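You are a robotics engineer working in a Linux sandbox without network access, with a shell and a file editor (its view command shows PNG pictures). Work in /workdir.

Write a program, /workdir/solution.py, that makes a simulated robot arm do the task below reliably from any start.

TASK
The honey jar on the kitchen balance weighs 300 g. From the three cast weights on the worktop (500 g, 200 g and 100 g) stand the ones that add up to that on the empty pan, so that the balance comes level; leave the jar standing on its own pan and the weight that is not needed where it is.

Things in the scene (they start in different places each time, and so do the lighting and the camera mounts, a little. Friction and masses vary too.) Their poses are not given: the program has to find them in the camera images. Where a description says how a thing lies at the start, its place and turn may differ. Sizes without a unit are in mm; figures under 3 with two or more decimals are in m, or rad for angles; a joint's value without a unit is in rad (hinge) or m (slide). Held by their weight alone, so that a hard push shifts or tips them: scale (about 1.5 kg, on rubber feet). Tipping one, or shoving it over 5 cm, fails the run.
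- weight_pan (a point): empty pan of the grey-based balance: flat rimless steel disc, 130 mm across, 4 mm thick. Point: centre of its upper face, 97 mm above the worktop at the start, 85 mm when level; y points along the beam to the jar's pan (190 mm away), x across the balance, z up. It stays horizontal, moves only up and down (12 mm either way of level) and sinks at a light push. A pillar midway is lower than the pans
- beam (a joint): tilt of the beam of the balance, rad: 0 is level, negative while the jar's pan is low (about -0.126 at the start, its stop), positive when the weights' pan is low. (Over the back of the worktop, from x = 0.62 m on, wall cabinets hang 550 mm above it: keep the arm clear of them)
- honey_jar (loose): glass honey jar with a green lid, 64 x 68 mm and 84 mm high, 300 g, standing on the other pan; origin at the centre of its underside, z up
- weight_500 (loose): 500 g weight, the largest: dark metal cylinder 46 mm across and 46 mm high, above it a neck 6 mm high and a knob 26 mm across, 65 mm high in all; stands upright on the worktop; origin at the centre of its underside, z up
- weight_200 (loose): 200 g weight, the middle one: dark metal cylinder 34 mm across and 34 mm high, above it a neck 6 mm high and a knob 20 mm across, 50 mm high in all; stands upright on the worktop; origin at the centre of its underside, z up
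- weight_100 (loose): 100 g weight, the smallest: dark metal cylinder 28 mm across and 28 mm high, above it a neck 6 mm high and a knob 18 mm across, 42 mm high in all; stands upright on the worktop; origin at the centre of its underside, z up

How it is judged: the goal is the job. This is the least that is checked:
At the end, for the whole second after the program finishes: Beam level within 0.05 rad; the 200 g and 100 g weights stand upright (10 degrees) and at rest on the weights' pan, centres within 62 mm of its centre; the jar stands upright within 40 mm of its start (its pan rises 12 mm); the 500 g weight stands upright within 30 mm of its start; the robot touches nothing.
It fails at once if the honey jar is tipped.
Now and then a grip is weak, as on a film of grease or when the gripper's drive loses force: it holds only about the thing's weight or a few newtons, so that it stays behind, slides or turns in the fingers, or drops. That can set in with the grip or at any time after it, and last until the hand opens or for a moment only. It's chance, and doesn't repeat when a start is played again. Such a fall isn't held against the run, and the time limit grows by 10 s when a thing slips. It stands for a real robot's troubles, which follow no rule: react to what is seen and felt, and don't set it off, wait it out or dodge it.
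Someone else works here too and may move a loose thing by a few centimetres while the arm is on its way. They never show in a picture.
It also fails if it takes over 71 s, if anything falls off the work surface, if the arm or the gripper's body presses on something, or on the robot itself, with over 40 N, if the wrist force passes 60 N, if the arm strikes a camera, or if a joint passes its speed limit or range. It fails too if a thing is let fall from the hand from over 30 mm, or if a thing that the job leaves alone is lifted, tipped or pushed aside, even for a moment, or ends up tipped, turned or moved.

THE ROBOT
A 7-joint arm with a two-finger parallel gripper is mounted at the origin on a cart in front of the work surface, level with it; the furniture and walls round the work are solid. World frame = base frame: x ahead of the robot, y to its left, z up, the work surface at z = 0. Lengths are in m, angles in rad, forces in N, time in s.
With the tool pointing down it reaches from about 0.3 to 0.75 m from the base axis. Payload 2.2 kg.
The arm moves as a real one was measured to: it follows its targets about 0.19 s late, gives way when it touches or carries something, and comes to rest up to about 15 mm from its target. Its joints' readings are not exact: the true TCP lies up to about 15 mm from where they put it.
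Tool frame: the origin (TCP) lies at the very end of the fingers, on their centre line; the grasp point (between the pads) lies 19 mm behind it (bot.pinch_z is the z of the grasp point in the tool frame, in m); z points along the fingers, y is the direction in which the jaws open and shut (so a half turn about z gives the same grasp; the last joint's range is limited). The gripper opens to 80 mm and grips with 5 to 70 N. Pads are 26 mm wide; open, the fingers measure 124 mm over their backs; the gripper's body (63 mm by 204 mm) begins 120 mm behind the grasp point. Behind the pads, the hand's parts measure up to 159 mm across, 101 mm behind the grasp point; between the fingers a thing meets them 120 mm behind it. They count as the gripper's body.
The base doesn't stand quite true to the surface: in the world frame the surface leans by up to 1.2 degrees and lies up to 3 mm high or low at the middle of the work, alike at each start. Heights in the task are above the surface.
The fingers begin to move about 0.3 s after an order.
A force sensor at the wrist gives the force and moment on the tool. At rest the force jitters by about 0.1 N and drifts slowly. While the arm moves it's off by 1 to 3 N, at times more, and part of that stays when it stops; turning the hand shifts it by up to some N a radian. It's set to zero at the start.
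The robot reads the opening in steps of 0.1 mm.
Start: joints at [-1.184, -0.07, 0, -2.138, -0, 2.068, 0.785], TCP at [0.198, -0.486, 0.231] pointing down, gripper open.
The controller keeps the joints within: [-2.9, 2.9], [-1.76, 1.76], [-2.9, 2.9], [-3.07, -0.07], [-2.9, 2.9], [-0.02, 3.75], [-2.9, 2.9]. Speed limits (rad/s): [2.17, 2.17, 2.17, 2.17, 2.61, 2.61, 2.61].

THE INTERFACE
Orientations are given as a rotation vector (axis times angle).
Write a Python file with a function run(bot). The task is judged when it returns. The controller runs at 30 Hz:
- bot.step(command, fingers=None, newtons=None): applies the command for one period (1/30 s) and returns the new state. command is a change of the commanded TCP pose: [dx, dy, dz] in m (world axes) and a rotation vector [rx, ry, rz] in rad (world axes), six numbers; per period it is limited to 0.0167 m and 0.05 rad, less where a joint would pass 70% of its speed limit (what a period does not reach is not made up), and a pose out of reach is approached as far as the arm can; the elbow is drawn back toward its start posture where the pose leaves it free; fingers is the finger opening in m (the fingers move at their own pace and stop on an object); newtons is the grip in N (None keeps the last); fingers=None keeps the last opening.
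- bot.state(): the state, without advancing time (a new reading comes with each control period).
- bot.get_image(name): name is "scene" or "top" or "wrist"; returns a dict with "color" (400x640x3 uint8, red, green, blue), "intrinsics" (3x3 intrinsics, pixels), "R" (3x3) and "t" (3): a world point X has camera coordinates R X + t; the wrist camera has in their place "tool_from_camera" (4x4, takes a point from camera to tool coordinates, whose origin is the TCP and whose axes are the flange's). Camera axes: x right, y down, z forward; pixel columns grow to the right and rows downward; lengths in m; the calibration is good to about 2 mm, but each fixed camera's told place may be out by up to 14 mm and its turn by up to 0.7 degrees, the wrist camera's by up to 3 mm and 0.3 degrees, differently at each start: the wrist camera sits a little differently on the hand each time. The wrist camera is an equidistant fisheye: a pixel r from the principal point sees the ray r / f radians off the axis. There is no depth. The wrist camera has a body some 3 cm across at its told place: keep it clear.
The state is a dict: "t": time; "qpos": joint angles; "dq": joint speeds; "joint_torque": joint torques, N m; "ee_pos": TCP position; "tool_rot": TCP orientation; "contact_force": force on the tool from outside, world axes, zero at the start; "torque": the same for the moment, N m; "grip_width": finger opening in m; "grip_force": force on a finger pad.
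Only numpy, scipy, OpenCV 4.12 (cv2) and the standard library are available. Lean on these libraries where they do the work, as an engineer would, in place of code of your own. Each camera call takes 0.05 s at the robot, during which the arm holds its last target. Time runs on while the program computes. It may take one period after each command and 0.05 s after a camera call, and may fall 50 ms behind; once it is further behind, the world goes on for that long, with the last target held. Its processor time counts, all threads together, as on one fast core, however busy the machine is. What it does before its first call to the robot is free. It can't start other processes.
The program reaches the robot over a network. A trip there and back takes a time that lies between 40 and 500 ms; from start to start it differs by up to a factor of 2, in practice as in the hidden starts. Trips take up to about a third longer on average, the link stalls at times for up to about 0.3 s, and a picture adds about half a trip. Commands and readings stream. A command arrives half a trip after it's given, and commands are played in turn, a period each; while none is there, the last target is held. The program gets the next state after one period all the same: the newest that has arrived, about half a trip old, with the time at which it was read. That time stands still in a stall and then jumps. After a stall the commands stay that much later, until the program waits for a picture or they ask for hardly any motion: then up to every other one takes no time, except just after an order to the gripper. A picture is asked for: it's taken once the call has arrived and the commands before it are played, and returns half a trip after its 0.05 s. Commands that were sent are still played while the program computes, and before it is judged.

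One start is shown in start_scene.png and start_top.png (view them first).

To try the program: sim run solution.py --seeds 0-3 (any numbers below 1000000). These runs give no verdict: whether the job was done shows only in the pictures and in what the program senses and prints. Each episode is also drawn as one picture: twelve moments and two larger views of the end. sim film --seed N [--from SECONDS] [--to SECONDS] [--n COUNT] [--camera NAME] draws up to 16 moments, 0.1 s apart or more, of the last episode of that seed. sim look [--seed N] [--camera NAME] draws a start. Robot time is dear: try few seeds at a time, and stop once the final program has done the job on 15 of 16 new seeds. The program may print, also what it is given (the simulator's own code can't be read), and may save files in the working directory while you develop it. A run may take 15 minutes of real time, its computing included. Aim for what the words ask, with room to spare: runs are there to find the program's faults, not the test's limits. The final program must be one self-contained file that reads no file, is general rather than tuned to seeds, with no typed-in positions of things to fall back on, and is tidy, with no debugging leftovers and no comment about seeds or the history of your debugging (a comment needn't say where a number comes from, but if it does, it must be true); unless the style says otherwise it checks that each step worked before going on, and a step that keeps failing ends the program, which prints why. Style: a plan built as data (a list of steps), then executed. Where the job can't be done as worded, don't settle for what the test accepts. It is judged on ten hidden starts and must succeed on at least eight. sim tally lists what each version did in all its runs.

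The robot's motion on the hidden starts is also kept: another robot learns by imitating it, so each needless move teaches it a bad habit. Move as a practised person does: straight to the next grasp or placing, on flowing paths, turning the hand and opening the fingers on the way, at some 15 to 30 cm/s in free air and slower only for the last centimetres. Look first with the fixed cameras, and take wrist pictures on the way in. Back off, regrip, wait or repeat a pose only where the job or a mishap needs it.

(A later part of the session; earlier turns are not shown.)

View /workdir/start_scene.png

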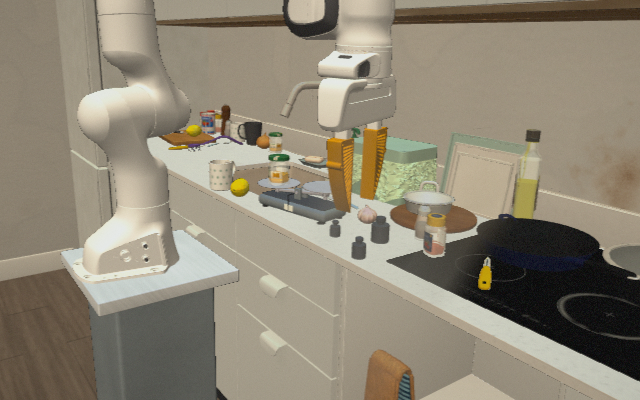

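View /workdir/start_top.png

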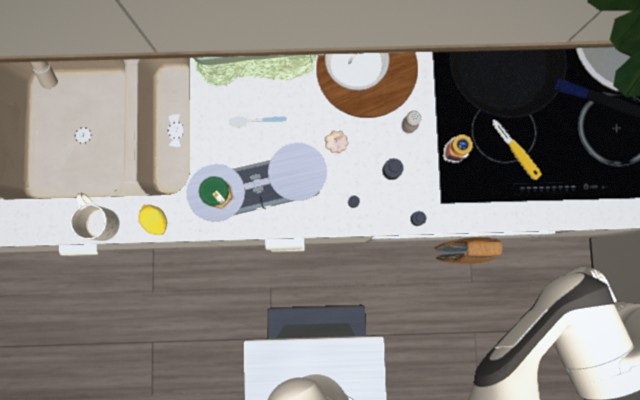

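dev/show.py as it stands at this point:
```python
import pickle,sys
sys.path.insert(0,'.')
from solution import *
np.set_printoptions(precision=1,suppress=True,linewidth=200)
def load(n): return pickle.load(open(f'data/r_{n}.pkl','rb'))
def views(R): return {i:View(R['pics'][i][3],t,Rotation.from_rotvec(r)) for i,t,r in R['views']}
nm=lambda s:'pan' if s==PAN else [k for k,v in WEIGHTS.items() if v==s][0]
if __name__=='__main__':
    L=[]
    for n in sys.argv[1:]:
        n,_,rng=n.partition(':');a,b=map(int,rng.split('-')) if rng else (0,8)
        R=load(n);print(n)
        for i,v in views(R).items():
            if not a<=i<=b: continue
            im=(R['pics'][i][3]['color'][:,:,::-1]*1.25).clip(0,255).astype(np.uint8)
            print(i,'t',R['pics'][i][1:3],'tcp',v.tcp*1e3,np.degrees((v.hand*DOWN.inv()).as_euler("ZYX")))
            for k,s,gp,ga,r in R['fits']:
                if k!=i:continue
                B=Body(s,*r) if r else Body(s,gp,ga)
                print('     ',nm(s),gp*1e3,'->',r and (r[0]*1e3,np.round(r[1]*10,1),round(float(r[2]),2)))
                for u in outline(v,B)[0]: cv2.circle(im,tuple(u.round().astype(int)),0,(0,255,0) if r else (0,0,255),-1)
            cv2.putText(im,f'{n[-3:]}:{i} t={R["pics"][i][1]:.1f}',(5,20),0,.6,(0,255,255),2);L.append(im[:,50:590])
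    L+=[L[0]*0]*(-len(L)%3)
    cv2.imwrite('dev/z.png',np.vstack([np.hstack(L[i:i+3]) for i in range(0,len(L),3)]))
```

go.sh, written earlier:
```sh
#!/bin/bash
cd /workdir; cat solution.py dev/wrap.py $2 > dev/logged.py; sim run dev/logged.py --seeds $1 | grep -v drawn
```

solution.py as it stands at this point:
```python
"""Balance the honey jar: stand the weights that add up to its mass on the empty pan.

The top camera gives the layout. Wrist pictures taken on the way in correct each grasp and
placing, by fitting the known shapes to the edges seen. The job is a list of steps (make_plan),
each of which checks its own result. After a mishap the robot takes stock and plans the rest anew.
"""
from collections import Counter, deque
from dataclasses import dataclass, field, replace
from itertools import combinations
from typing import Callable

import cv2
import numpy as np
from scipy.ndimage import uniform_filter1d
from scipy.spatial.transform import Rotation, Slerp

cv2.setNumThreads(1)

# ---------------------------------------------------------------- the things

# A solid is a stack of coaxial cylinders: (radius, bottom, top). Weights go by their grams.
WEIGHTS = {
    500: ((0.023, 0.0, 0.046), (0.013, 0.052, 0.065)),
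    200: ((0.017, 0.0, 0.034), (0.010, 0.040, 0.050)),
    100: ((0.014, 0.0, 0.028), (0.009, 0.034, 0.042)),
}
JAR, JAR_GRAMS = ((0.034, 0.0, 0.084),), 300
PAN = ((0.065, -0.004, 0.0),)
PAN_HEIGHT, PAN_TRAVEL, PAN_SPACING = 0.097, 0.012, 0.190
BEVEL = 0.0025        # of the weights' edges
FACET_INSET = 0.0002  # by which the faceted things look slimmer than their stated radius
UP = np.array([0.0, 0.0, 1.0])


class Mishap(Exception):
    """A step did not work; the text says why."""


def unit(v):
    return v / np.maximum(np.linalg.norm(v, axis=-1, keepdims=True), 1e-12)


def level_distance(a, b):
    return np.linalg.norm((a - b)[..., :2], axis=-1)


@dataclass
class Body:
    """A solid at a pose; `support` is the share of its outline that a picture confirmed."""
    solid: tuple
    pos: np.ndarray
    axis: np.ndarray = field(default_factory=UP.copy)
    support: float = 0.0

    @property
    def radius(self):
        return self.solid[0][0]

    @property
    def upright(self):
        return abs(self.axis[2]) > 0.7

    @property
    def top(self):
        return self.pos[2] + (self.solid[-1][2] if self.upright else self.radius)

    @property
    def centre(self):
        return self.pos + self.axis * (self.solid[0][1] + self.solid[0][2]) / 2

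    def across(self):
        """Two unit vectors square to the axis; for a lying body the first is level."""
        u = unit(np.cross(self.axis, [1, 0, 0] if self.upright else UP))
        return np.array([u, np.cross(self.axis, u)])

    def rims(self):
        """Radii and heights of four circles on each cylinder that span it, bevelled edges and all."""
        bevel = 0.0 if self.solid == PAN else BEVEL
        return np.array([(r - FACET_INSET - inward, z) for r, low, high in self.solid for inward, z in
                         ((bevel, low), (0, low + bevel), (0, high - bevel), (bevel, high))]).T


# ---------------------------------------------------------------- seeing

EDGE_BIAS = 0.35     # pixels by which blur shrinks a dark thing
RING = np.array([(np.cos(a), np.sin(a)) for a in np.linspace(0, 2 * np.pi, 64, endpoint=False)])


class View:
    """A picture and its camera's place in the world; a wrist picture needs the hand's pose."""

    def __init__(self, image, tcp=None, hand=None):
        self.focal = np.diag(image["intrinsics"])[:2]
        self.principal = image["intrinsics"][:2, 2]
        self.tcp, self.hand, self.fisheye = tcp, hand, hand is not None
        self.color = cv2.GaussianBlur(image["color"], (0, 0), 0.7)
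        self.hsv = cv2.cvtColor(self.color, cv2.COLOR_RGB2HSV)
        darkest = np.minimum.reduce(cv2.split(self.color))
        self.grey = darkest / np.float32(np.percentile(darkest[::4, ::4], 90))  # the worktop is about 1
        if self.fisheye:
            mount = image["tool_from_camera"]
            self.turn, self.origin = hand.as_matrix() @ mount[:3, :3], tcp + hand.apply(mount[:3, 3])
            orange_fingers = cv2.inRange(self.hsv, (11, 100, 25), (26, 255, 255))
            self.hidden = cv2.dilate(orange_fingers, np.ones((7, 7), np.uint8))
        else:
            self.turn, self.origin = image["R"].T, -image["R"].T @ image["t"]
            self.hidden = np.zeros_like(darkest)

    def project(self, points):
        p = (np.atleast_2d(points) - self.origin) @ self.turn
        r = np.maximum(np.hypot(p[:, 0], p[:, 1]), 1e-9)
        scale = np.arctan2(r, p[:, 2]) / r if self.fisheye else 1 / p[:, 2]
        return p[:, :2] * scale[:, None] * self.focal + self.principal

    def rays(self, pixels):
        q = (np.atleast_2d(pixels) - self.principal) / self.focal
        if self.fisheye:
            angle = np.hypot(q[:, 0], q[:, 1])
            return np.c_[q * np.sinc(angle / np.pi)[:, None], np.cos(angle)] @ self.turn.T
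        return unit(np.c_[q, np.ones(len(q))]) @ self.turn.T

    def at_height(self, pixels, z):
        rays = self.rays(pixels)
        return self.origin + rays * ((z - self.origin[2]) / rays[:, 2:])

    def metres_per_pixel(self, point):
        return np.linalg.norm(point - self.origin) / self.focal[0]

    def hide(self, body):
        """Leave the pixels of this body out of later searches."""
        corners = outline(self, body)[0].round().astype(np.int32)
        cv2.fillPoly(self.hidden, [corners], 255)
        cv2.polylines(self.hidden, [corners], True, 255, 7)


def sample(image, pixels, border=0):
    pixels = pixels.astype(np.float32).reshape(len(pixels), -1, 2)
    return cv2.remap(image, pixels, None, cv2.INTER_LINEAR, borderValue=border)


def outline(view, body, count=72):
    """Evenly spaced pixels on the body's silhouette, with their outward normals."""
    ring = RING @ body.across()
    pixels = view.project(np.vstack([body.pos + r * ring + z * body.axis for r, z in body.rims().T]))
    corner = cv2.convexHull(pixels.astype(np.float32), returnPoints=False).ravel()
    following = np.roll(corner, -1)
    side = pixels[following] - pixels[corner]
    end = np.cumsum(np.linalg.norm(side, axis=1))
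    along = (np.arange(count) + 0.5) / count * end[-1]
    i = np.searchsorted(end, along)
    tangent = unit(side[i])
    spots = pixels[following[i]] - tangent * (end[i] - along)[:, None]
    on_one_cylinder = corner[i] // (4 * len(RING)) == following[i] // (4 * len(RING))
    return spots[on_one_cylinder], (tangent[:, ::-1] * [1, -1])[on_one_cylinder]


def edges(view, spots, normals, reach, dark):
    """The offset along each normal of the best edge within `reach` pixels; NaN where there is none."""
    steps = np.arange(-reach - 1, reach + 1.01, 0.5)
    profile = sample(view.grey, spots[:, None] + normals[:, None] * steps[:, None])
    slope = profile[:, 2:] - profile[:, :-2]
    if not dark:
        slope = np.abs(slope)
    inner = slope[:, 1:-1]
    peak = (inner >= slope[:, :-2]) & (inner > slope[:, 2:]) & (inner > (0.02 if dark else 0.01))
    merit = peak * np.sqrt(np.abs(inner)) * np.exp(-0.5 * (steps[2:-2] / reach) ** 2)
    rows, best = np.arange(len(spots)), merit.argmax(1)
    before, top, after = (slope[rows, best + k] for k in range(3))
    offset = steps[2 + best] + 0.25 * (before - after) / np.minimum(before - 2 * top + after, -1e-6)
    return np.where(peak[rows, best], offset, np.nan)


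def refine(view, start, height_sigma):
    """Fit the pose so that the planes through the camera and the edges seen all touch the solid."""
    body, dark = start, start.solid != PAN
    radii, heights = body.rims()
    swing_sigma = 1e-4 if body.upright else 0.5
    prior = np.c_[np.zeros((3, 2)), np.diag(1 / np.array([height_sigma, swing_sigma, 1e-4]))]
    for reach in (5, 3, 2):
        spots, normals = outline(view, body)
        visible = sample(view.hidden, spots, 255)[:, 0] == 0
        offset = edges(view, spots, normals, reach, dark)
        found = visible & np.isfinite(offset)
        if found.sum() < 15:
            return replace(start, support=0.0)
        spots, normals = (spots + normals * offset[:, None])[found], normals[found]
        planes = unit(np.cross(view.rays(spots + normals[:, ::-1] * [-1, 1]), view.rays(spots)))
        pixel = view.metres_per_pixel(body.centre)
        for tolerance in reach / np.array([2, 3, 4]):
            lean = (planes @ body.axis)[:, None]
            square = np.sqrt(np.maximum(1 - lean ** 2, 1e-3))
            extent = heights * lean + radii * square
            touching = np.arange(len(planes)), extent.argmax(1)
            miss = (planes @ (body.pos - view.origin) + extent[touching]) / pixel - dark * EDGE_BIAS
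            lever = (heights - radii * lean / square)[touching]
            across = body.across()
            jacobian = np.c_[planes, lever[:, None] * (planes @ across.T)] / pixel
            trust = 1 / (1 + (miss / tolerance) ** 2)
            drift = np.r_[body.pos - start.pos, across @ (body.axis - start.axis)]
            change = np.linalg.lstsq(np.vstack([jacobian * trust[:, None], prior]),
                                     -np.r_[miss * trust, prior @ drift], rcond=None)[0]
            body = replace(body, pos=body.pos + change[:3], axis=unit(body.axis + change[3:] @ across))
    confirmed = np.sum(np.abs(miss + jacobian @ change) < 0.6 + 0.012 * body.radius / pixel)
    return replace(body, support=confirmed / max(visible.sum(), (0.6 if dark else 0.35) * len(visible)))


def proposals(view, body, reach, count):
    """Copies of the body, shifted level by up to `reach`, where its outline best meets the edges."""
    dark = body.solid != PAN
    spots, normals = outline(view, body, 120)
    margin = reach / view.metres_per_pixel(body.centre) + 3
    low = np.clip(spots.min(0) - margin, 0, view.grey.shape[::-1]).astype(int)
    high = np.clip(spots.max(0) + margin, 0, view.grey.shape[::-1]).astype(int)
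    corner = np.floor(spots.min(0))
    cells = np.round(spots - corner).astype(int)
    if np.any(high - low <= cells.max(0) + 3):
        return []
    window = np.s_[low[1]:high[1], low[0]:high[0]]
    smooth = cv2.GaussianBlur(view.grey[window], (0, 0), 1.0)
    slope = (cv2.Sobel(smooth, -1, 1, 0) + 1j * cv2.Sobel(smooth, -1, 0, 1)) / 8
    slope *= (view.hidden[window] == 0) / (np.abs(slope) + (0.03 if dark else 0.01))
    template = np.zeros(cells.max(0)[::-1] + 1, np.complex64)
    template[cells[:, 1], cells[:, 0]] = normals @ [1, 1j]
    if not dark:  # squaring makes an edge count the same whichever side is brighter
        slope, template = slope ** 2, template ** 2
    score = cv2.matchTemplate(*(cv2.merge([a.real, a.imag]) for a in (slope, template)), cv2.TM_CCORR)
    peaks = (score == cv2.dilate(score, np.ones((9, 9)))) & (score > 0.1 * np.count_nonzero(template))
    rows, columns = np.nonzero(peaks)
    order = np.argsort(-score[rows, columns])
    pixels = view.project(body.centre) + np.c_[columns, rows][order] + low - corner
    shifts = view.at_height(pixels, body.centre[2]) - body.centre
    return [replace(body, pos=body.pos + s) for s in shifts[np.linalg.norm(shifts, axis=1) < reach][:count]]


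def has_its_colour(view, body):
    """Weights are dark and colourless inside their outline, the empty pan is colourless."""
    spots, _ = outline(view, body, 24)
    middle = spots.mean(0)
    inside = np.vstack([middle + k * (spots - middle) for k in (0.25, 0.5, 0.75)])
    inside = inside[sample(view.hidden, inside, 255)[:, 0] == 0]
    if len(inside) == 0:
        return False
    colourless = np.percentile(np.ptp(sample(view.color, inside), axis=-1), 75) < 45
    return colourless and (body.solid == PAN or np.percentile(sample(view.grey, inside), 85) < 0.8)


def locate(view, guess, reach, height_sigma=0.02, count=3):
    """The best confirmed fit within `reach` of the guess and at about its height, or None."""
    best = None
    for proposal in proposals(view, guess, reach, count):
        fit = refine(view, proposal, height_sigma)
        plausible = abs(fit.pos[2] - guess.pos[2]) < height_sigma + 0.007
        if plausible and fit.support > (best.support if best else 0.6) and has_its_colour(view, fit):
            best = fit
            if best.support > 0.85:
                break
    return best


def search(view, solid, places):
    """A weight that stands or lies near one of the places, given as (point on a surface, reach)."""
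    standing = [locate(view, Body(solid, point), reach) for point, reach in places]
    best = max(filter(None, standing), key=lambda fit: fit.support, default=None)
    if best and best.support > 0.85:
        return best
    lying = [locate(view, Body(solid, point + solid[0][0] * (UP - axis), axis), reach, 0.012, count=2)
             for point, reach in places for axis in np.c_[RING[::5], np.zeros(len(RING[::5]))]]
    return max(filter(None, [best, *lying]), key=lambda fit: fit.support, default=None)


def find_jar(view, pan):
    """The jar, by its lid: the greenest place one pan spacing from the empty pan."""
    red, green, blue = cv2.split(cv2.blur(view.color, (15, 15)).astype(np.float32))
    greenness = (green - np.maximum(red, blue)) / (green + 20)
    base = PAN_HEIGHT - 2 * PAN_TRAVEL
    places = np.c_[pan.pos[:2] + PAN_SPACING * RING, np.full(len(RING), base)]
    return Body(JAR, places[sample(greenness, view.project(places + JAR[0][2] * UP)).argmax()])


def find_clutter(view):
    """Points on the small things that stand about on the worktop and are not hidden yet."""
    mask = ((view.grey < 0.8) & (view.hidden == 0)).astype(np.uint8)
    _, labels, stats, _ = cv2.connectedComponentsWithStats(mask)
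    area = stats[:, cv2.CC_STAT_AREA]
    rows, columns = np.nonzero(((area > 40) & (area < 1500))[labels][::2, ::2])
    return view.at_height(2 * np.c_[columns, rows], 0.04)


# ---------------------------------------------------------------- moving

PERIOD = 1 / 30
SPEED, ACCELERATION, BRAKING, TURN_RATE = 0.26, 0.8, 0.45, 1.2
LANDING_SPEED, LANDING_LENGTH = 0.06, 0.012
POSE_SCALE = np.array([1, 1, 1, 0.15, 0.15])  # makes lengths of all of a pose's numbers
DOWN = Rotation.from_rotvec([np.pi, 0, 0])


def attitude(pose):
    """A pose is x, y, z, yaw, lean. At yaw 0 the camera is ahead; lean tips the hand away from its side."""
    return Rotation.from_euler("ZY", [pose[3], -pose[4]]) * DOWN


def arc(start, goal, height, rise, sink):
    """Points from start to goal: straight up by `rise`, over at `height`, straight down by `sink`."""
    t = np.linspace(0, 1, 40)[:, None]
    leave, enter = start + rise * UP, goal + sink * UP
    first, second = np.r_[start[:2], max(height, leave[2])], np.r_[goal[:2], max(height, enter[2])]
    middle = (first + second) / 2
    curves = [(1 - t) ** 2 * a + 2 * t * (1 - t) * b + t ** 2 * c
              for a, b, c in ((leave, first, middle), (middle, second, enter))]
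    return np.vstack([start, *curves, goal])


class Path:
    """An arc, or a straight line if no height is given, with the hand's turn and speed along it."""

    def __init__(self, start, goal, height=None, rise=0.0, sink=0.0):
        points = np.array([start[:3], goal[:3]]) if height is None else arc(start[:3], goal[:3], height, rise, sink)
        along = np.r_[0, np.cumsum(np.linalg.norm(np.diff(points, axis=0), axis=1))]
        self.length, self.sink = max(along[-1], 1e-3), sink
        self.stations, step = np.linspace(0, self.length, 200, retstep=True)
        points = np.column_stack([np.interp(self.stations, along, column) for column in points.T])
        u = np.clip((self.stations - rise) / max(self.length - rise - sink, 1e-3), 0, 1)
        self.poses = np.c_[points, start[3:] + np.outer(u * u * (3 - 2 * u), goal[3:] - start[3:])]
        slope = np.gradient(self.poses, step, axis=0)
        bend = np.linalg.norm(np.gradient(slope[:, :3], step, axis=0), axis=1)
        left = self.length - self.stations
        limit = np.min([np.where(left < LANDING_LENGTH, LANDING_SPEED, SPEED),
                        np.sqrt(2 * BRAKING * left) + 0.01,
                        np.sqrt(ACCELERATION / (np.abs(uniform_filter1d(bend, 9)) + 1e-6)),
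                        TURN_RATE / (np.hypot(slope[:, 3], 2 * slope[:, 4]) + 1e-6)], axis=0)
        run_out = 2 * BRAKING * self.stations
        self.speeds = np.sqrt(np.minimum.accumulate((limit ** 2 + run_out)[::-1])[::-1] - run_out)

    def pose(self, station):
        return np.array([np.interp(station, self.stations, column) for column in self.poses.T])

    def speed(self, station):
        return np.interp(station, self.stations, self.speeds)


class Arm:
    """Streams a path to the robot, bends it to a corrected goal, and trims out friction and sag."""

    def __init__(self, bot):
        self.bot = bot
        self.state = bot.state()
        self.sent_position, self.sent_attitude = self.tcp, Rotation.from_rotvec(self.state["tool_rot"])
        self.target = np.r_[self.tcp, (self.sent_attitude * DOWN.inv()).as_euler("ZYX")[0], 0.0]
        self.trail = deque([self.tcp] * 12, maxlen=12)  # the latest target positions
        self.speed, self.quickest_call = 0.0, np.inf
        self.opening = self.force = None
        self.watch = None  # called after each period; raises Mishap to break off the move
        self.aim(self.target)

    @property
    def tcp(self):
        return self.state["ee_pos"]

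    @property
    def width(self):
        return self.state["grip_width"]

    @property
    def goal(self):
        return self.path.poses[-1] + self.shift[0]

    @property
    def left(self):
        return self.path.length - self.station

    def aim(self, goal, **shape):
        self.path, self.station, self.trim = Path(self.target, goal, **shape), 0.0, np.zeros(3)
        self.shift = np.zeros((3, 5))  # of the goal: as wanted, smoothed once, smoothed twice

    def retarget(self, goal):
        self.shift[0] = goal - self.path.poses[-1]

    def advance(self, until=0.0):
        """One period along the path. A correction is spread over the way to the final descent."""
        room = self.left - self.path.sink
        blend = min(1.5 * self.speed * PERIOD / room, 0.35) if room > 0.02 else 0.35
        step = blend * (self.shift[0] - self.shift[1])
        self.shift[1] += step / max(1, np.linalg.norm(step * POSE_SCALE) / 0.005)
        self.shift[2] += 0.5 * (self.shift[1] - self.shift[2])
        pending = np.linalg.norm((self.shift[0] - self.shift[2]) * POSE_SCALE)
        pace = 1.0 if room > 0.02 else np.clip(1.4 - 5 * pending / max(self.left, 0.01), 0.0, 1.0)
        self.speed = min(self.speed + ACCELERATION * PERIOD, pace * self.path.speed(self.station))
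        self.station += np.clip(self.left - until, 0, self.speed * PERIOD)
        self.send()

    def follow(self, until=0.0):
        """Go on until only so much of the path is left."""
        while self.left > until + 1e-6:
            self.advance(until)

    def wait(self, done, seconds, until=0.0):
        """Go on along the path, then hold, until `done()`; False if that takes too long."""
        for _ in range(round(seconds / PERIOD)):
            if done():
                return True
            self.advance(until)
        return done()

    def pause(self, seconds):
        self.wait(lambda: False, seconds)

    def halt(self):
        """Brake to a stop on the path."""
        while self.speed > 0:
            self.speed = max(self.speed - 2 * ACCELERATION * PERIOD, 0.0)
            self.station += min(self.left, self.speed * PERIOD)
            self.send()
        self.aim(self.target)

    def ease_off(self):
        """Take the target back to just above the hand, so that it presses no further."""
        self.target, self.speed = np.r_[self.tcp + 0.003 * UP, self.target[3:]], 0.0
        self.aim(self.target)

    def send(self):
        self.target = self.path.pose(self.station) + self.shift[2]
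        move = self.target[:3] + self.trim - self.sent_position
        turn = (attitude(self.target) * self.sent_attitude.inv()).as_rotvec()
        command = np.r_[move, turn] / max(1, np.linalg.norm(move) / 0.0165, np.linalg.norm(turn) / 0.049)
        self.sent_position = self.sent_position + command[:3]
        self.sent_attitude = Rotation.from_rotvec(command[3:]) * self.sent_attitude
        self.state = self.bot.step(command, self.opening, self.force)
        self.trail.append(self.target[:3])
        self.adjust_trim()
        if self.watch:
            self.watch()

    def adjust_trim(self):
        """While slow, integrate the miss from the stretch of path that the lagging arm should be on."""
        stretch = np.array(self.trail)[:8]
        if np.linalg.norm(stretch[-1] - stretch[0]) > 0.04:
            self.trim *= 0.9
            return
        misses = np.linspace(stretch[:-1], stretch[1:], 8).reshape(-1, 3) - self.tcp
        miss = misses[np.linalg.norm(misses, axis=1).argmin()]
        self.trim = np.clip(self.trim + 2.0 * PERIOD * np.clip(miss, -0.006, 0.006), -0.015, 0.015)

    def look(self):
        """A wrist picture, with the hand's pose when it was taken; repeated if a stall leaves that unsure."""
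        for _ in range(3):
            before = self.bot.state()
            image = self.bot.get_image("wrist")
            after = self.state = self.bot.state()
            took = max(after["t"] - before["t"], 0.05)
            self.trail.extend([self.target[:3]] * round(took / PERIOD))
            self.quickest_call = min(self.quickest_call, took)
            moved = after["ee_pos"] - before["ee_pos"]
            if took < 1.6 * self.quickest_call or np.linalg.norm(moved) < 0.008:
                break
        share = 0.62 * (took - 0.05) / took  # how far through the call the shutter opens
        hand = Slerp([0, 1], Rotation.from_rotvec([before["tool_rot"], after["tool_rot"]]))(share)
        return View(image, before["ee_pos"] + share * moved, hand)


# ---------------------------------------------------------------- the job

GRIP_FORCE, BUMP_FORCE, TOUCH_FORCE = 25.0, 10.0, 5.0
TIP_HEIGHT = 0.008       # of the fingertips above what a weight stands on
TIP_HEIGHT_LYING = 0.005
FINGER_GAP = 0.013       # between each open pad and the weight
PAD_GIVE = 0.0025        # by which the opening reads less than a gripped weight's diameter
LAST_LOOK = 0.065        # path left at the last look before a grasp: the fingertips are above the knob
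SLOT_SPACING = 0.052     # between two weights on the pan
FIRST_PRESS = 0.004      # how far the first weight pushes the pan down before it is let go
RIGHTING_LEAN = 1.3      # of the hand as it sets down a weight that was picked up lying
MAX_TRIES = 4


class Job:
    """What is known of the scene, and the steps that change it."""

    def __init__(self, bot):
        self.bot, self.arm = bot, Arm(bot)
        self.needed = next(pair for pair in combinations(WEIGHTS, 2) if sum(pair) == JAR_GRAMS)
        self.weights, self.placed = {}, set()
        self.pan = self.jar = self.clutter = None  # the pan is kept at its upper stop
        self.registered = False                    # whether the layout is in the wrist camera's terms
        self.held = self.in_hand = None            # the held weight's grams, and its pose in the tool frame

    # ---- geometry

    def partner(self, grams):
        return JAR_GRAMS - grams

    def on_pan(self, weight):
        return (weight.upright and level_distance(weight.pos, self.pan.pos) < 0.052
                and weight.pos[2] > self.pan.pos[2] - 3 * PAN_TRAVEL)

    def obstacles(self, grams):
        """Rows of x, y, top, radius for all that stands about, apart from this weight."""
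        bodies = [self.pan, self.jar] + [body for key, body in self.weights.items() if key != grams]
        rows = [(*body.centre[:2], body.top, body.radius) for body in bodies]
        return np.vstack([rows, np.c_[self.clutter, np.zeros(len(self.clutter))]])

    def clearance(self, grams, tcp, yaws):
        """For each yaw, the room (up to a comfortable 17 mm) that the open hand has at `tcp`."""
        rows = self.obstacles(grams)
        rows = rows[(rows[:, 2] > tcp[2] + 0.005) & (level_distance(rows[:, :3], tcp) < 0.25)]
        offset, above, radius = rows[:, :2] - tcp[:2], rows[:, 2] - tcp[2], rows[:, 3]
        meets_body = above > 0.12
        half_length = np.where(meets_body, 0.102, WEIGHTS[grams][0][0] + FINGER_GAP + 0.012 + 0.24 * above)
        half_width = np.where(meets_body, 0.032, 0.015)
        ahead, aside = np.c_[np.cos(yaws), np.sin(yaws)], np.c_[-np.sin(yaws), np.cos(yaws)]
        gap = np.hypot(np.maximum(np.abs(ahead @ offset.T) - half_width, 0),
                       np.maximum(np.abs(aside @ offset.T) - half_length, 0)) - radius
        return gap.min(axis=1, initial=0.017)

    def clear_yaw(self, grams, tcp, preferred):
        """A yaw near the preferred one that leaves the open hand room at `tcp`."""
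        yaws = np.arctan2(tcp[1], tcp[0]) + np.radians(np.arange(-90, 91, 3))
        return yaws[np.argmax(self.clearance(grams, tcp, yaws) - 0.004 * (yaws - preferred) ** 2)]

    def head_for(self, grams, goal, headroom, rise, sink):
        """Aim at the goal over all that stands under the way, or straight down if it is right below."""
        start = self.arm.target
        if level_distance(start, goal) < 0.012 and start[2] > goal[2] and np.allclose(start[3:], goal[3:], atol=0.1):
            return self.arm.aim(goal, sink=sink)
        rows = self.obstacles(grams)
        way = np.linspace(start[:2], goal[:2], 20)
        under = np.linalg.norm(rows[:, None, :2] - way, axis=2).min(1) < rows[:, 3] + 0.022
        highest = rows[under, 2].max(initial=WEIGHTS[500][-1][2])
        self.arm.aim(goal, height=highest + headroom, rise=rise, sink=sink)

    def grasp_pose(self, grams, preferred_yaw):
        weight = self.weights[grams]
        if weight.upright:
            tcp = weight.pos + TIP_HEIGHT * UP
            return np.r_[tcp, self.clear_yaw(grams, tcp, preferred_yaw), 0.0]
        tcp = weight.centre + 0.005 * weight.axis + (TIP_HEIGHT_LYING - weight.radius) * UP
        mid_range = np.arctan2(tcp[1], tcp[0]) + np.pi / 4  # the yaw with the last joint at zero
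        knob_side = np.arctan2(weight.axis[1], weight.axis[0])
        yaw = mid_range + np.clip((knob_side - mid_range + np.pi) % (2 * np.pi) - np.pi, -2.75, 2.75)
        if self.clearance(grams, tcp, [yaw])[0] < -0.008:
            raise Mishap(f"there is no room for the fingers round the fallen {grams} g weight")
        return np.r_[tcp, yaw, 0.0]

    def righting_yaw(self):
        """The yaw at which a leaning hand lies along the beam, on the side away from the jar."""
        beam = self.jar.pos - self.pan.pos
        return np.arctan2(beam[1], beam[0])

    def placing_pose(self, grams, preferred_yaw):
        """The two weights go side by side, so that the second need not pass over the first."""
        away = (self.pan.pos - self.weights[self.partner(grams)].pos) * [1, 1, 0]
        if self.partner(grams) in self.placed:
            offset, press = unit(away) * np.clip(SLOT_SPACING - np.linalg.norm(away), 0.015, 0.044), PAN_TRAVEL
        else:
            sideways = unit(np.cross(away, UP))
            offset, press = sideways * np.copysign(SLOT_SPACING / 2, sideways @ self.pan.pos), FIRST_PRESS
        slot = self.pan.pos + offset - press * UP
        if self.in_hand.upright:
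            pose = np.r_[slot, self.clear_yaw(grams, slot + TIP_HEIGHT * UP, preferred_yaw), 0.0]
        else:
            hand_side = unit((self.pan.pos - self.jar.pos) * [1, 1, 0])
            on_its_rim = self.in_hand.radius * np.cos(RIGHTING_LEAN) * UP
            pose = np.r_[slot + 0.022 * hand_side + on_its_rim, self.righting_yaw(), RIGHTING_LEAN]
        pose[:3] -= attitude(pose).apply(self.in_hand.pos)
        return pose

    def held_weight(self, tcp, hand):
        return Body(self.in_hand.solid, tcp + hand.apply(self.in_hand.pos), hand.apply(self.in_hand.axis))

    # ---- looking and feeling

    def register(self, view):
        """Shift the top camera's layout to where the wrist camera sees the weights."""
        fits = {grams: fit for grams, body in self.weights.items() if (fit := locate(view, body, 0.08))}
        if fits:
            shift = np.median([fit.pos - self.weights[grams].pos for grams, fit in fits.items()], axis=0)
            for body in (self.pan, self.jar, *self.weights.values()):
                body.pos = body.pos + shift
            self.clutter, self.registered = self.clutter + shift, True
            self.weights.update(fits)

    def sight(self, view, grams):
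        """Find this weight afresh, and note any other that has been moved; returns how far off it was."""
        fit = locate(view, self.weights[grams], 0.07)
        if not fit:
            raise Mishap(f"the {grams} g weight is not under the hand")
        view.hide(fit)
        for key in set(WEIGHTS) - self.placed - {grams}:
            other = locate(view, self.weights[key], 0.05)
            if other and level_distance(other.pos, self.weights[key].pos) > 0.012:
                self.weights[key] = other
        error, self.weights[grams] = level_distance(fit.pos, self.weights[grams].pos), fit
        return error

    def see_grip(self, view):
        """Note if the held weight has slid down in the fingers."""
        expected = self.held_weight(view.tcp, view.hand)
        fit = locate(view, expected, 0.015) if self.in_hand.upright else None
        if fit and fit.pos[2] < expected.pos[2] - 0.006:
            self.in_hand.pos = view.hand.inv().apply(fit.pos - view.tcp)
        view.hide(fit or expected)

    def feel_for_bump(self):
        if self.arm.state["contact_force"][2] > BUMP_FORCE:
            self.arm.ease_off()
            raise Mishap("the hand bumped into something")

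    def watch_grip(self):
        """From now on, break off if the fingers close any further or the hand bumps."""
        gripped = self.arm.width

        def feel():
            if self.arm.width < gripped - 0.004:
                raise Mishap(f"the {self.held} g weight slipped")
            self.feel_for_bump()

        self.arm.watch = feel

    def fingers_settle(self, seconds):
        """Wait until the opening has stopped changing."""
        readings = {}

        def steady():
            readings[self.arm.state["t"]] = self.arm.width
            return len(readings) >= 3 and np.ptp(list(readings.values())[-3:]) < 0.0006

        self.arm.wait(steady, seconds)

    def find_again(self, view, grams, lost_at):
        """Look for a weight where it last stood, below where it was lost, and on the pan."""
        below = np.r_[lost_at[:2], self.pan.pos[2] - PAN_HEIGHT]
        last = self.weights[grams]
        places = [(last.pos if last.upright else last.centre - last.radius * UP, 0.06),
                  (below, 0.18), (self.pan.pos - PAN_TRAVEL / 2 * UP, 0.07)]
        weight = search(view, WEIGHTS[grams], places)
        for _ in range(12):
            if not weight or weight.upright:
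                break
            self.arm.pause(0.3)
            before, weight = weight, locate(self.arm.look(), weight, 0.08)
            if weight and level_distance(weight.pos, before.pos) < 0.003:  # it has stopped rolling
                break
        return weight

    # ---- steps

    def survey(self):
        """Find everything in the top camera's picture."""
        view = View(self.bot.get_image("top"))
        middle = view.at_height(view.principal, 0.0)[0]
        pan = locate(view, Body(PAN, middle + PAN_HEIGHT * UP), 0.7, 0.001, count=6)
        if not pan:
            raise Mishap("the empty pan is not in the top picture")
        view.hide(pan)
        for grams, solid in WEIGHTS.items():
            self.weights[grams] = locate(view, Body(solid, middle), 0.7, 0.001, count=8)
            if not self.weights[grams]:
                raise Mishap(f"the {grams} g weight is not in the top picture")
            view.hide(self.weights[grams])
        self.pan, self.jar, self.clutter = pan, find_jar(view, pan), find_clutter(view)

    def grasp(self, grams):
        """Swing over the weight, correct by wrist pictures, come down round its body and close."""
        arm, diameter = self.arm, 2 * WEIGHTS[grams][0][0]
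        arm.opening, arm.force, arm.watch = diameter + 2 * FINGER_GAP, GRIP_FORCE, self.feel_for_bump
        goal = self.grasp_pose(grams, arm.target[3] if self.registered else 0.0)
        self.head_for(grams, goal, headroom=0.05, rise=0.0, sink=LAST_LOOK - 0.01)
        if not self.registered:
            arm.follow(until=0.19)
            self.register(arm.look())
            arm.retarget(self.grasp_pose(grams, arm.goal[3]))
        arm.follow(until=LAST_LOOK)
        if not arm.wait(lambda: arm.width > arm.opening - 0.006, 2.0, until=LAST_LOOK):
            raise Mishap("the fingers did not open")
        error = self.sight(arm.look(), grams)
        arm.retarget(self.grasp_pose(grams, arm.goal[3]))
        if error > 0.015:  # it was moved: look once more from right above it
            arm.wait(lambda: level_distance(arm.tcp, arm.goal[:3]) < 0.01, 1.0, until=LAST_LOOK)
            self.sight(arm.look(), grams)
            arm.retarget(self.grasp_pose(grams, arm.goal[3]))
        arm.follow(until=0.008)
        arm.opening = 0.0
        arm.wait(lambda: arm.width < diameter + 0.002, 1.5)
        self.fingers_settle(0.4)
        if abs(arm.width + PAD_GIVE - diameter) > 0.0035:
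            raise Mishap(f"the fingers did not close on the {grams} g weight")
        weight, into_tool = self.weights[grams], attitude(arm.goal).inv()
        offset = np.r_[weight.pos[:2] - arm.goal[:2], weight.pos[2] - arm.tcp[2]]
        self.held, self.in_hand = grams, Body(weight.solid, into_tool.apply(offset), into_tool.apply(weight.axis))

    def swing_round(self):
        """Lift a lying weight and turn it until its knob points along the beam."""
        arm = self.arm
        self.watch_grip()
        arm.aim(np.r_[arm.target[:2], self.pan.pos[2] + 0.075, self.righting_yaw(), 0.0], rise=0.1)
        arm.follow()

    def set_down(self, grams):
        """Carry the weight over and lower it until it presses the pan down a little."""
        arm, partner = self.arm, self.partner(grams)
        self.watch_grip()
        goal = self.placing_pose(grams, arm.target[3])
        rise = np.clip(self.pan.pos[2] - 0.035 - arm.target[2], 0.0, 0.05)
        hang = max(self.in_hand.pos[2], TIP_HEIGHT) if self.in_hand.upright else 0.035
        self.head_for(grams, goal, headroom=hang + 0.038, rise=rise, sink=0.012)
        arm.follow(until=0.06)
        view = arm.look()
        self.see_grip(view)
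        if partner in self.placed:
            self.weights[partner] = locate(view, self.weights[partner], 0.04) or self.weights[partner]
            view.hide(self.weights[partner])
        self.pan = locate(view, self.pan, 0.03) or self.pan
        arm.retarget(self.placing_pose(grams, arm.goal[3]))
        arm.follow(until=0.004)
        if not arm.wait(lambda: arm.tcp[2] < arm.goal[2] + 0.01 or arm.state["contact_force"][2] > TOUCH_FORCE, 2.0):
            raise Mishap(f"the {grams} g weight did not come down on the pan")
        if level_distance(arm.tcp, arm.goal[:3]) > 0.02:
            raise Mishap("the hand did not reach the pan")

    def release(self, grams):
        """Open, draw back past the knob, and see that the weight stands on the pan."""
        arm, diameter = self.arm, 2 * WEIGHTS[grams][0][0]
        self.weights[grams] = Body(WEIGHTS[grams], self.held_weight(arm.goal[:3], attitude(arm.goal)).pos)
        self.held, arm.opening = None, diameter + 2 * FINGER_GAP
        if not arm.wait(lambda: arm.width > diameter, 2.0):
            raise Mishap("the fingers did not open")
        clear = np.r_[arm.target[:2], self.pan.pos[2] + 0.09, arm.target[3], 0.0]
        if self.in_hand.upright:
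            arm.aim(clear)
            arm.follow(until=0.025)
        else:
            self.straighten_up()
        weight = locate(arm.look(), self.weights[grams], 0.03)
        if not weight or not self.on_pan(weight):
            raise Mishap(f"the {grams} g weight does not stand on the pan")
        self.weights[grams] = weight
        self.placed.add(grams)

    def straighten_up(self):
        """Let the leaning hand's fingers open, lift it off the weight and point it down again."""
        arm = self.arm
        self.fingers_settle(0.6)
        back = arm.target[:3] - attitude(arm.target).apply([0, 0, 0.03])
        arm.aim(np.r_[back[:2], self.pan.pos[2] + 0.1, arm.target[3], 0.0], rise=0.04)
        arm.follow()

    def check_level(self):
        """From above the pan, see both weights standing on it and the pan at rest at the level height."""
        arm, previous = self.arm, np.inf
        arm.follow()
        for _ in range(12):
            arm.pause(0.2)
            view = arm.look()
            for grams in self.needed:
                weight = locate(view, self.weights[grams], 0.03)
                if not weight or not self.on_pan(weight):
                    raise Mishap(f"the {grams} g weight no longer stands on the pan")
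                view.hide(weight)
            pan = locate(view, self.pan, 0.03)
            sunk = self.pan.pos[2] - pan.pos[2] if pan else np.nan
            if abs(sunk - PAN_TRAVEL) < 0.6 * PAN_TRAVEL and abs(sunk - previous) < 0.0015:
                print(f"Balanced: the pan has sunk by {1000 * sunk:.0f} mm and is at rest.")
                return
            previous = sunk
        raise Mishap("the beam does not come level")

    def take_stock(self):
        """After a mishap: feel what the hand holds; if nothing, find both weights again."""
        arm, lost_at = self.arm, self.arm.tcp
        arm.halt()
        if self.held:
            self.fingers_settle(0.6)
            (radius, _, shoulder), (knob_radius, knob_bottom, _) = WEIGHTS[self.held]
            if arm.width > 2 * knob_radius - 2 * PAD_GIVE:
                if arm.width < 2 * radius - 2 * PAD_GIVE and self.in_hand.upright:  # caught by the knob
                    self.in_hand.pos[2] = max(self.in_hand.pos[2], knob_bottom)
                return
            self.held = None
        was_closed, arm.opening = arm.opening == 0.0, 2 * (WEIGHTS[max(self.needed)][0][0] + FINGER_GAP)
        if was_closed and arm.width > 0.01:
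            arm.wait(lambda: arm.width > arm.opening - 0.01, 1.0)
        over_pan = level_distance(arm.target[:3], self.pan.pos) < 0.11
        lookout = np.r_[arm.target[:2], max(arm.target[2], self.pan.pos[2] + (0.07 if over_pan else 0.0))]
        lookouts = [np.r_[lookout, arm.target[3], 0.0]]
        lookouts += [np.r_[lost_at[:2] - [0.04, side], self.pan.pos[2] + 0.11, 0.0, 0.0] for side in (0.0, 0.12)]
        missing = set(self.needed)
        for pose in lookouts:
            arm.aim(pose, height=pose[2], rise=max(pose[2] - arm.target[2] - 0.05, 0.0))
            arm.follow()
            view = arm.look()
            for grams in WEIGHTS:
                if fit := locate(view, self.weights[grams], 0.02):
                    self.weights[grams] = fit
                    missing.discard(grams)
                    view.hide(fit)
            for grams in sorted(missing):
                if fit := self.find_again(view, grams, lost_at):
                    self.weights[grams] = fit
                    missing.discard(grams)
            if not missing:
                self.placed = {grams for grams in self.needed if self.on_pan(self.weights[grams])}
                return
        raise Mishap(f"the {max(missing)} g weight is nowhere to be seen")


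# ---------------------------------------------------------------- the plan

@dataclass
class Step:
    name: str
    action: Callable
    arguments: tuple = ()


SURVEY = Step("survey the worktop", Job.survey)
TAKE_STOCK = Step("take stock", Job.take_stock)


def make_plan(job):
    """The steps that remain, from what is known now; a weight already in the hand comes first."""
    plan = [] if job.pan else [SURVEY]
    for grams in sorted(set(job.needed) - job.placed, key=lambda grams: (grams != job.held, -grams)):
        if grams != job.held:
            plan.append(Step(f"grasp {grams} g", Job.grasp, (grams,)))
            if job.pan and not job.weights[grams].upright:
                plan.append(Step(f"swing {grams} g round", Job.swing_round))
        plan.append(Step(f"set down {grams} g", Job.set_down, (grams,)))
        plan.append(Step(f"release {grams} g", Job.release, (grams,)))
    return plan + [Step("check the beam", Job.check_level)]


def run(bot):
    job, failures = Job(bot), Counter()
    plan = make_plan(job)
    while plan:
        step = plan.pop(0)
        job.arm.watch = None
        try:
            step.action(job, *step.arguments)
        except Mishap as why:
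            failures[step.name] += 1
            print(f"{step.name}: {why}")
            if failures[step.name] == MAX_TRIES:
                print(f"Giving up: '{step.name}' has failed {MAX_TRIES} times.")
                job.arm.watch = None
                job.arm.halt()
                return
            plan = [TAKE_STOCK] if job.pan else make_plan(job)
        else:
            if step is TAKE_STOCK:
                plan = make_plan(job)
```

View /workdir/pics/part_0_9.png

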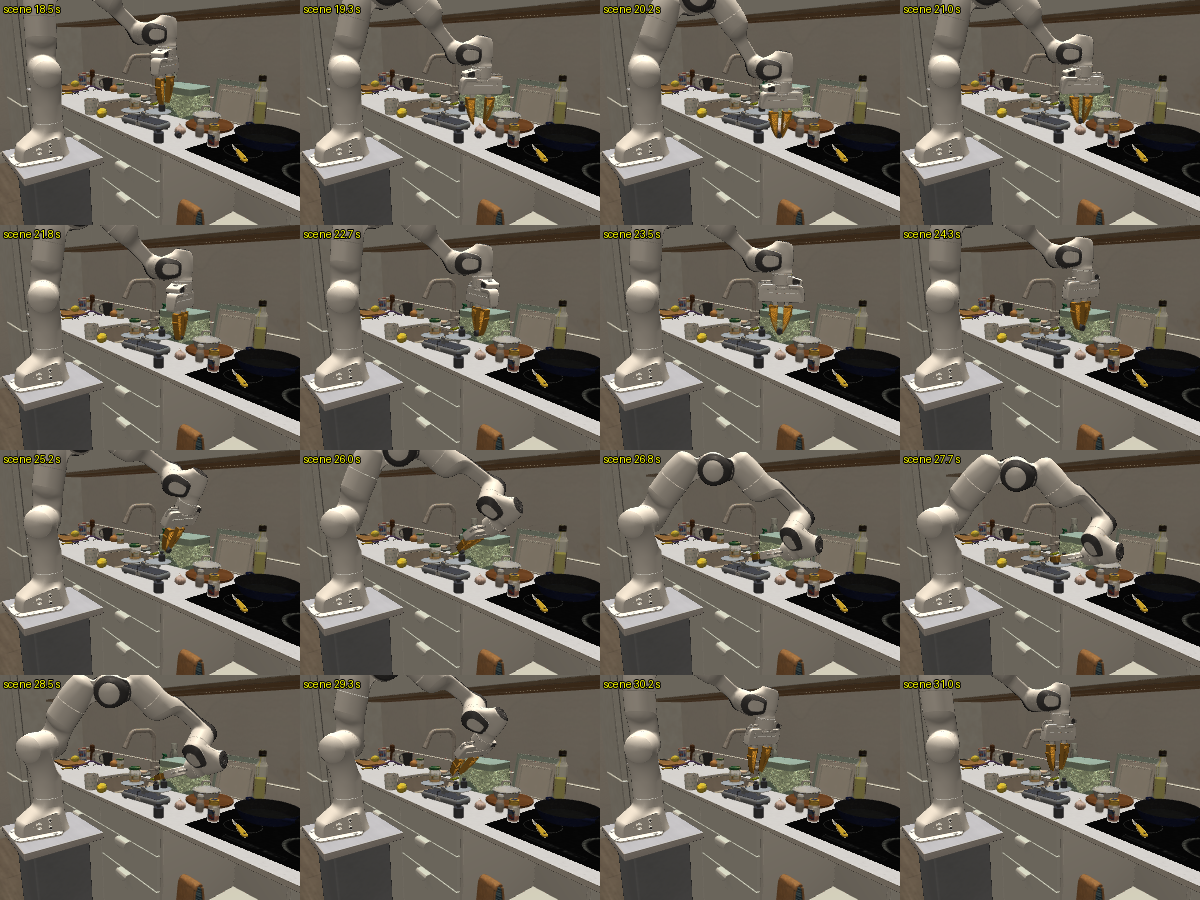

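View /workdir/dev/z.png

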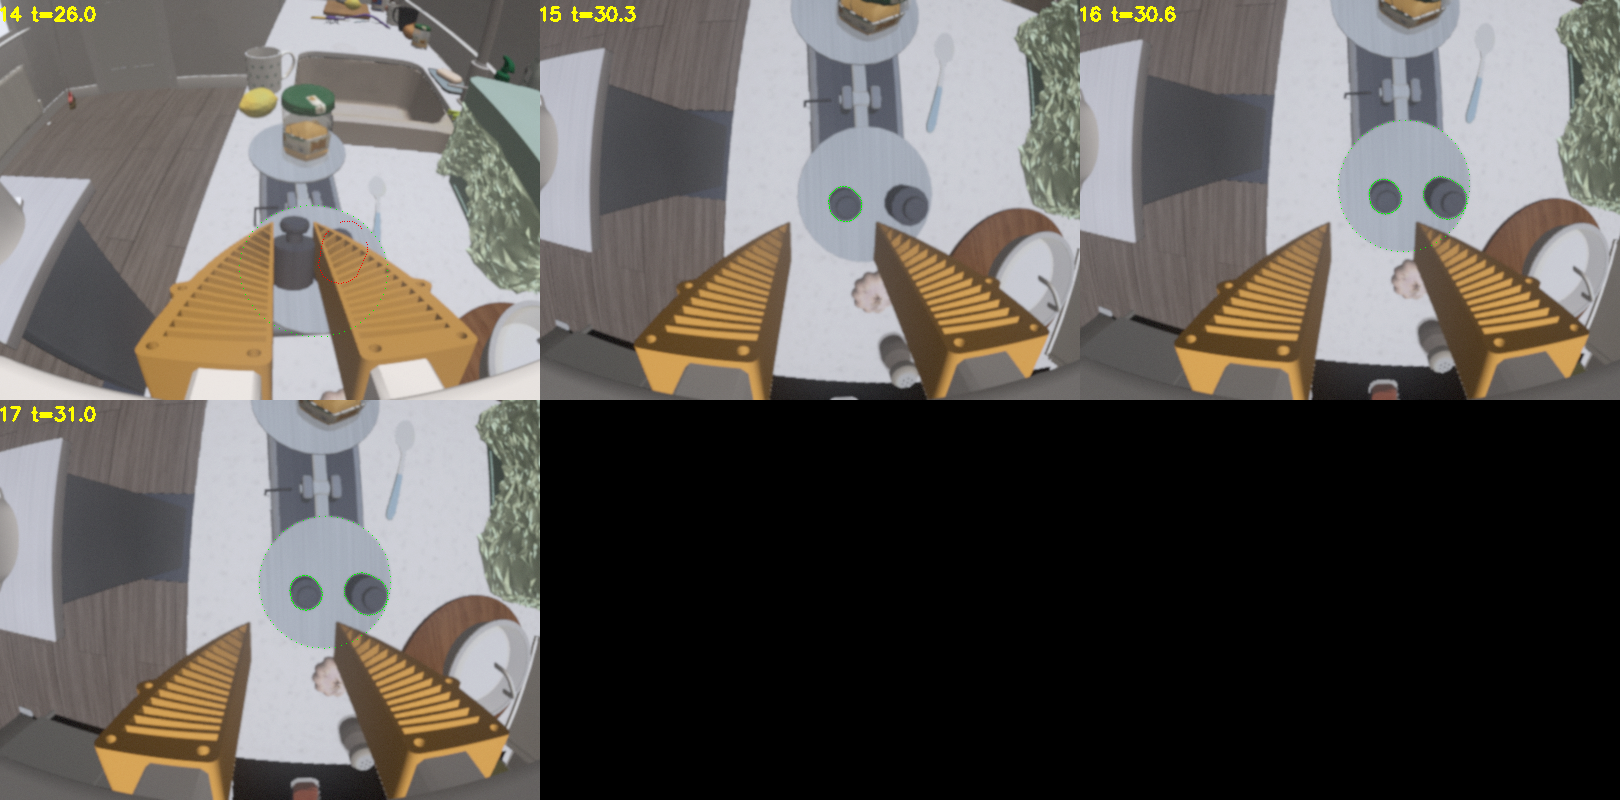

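```bash
cd /workdir; python3 - <<'E'
import sys;sys.path.insert(0,'dev')
from show import *
L=load('20395216')['log'];d=np.array([l[3]['dq'] for l in L]);i=np.abs(d).max(1).argmax();print(d[i],L[i][3]['t'],[round(float(l[0][3]),2) for l in L[i-30:i+10:3]])
s=open('solution.py').read()
def rep(a,b):
    global s
    assert s.count(a)==1,a
    s=s.replace(a,b)
rep('''    """A solid at a pose; `support` is the share of its outline that a picture confirmed."""
''','''    """A solid at a pose."""
''')
rep("    support: float = 0.0\n","    support: float = 0.0  # share of its unhidden outline that a picture confirmed\n    seen: float = 0.0     # the same for its whole outline\n")
rep("    return replace(body, support=confirmed / max(visible.sum(), (0.6 if dark else 0.35) * len(visible)))",
"    least_visible = (0.6 if dark else 0.35) * len(visible)\n    return replace(body, support=confirmed / max(visible.sum(), least_visible), seen=confirmed / len(visible))")
rep("np.linalg.norm(turn) / 0.049","np.linalg.norm(turn) / 0.042")
rep("arm.follow(until=0.19)","arm.follow(until=FIRST_LOOK)")
rep("LAST_LOOK = 0.065","FIRST_LOOK = 0.15        # path left at the wrist camera's first look\nLAST_LOOK = 0.065")
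rep("if error > 0.015:  # it was moved: look once more from right above it","if error > 0.012 and self.weights[grams].seen < 0.8:  # moved and partly hidden: look from right above")
rep("FINGER_GAP = 0.013       # between each open pad and the weight\n","FINGER_GAP = 0.013       # between each open pad and the weight\nNARROW_GAP = 0.007       # the same where there is little room\n")
a=s.index("    def grasp_pose(");b=s.index("    def righting_yaw")
s=s[:a]+'''    def choose_grasp(self, grams, preferred_yaw):
        """The pose for grasping the weight; the fingers are set to an opening that fits there."""
        weight = self.weights[grams]
        if weight.upright:
            tcp = weight.pos + TIP_HEIGHT * UP
            yaw = self.clear_yaw(grams, tcp, preferred_yaw)
        else:
            tcp = weight.centre + 0.005 * weight.axis + (TIP_HEIGHT_LYING - weight.radius) * UP
            mid_range = np.arctan2(tcp[1], tcp[0]) + np.pi / 4  # the yaw with the last joint at zero
            knob_side = np.arctan2(weight.axis[1], weight.axis[0])
            yaw = mid_range + np.clip((knob_side - mid_range + np.pi) % (2 * np.pi) - np.pi, -2.75, 2.75)
        room = self.clearance(grams, tcp, [yaw])[0]
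        if room < -0.018:
            raise Mishap(f"there is no room for the fingers round the {grams} g weight")
        self.arm.opening = 2 * (weight.radius + (FINGER_GAP if room > 0.003 else NARROW_GAP))
        return np.r_[tcp, yaw, 0.0]

'''+s[b:]
s=s.replace("self.grasp_pose(","self.choose_grasp(")
rep("arm.opening, arm.force, arm.watch = diameter + 2 * FINGER_GAP, GRIP_FORCE, self.feel_for_bump","arm.force, arm.watch = GRIP_FORCE, self.feel_for_bump")
rep("arm.width > arm.opening - 0.006, 2.0","arm.width > arm.opening - 0.004, 2.0")
rep('''        slot = self.pan.pos + offset - press * UP
        if self.in_hand.upright:
            pose = np.r_[slot, self.clear_yaw(grams, slot + TIP_HEIGHT * UP, preferred_yaw), 0.0]
        else:
            hand_side = unit((self.pan.pos - self.jar.pos) * [1, 1, 0])
            on_its_rim = self.in_hand.radius * np.cos(RIGHTING_LEAN) * UP
            pose = np.r_[slot + 0.022 * hand_side + on_its_rim, self.righting_yaw(), RIGHTING_LEAN]
''','''        centre = self.pan.pos - press * UP
        if self.in_hand.upright:
            slot = centre + offset
            pose = np.r_[slot, self.clear_yaw(grams, slot + TIP_HEIGHT * UP, preferred_yaw), 0.0]
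        else:  # the leaning fingers need more room, and the weight comes down on its rim
            hand_side = unit((self.pan.pos - self.jar.pos) * [1, 1, 0])
            across = np.cross(hand_side, UP)
            slot = centre + 0.016 * hand_side + np.copysign(0.036, offset @ across) * across
            pose = np.r_[slot + self.in_hand.radius * np.cos(RIGHTING_LEAN) * UP, self.righting_yaw(), RIGHTING_LEAN]
''')
rep("self.held, arm.opening = None, diameter + 2 * FINGER_GAP","self.held, arm.opening = None, diameter + 2 * (FINGER_GAP if self.in_hand.upright else NARROW_GAP)")
rep("        self.pan = locate(view, self.pan, 0.03) or self.pan\n","        self.pan = locate(view, self.pan, 0.03) or self.pan\n        if self.in_hand.upright:  # a leaning hand's height readings do not compare with an upright one's\n            self.pan_stop = self.pan.pos[2]\n")
rep("sunk = self.pan.pos[2] - pan.pos[2] if pan","sunk = self.pan_stop - pan.pos[2] if pan")
rep("            self.clutter, self.registered = self.clutter + shift, True\n","            self.clutter, self.pan_stop, self.registered = self.clutter + shift, self.pan.pos[2], True\n")
rep("        self.registered = False  ","        self.pan_stop = PAN_HEIGHT                 # the height of that stop\n        self.registered = False  ")
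rep("        for _ in range(12):\n            arm.pause(0.2)","        for _ in range(8):\n            arm.pause(0.2)")
open('solution.py','w').write(s)
E
(cat dev/inj.py; echo "_WHEN={1:24,3:24}") > dev/i1.py; dev/go.sh 10 dev/i1.py;  (cat dev/inj.py; echo "_WHEN={1:36,3:48}") > dev/i1.py; dev/go.sh 11-13 dev/i1.py
```

```text
[ 0.2  0.   0.3  0.  -0.  -0.   1.6] 11.3 [0.78, 0.78, 0.77, 0.74, 0.68, 0.6, 0.5, 0.39, 0.27, 0.16, 0.06, -0.03, -0.1, -0.16]
seed 10: ran (22.98 s, 0.11 s of it while the program computed)
  peaks (forces smoothed over 0.04 s; joint_speed as a share of its limit): {'wrist_N': 3.86, 'joint_speed': 0.35}
  printed:
    set down 200 g: the 200 g weight slipped
    set down 100 g: the 100 g weight slipped
    Balanced: the pan has sunk by 11 mm and is at rest.
    log 20692832
1 run
seed 11: ran (31.68 s, 0.55 s of it while the program computed)
  peaks (forces smoothed over 0.04 s; joint_speed as a share of its limit): {'wrist_N': 14.12, 'joint_speed': 0.34}
  printed:
    grasp 200 g: the hand bumped into something
    set down 100 g: the 100 g weight slipped
    set down 100 g: the hand bumped into something
    check the beam: the beam does not come level
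    check the beam: the beam does not come level
    check the beam: the beam does not come level
    check the beam: the beam does not come level
    Giving up: 'check the beam' has failed 4 times.
    log 20772862
seed 12: ran (39.5 s, 1.38 s of it while the program computed)
  peaks (forces smoothed over 0.04 s; joint_speed as a share of its limit): {'wrist_N': 3.81, 'joint_speed': 0.59}
  printed:
    set down 200 g: the 200 g weight slipped
    set down 100 g: the 100 g weight slipped
    Balanced: the pan has sunk by 13 mm and is at rest.
    log 20770511
seed 13: ran (22.37 s, 5.65 s of it while the program computed)
  peaks (forces smoothed over 0.04 s; joint_speed as a share of its limit): {'wrist_N': 3.8, 'joint_speed': 0.44}; upsets: ['weight_200 was moved 32 mm at 1.5 s']
  printed:
    set down 200 g: the 200 g weight slipped
    take stock: the 200 g weight is nowhere to be seen
    take stock: the 200 g weight is nowhere to be seen
    take stock: the 200 g weight is nowhere to be seen
    take stock: the 200 g weight is nowhere to be seen
    Giving up: 'take stock' has failed 4 times.
    log 20744742
3 run
```

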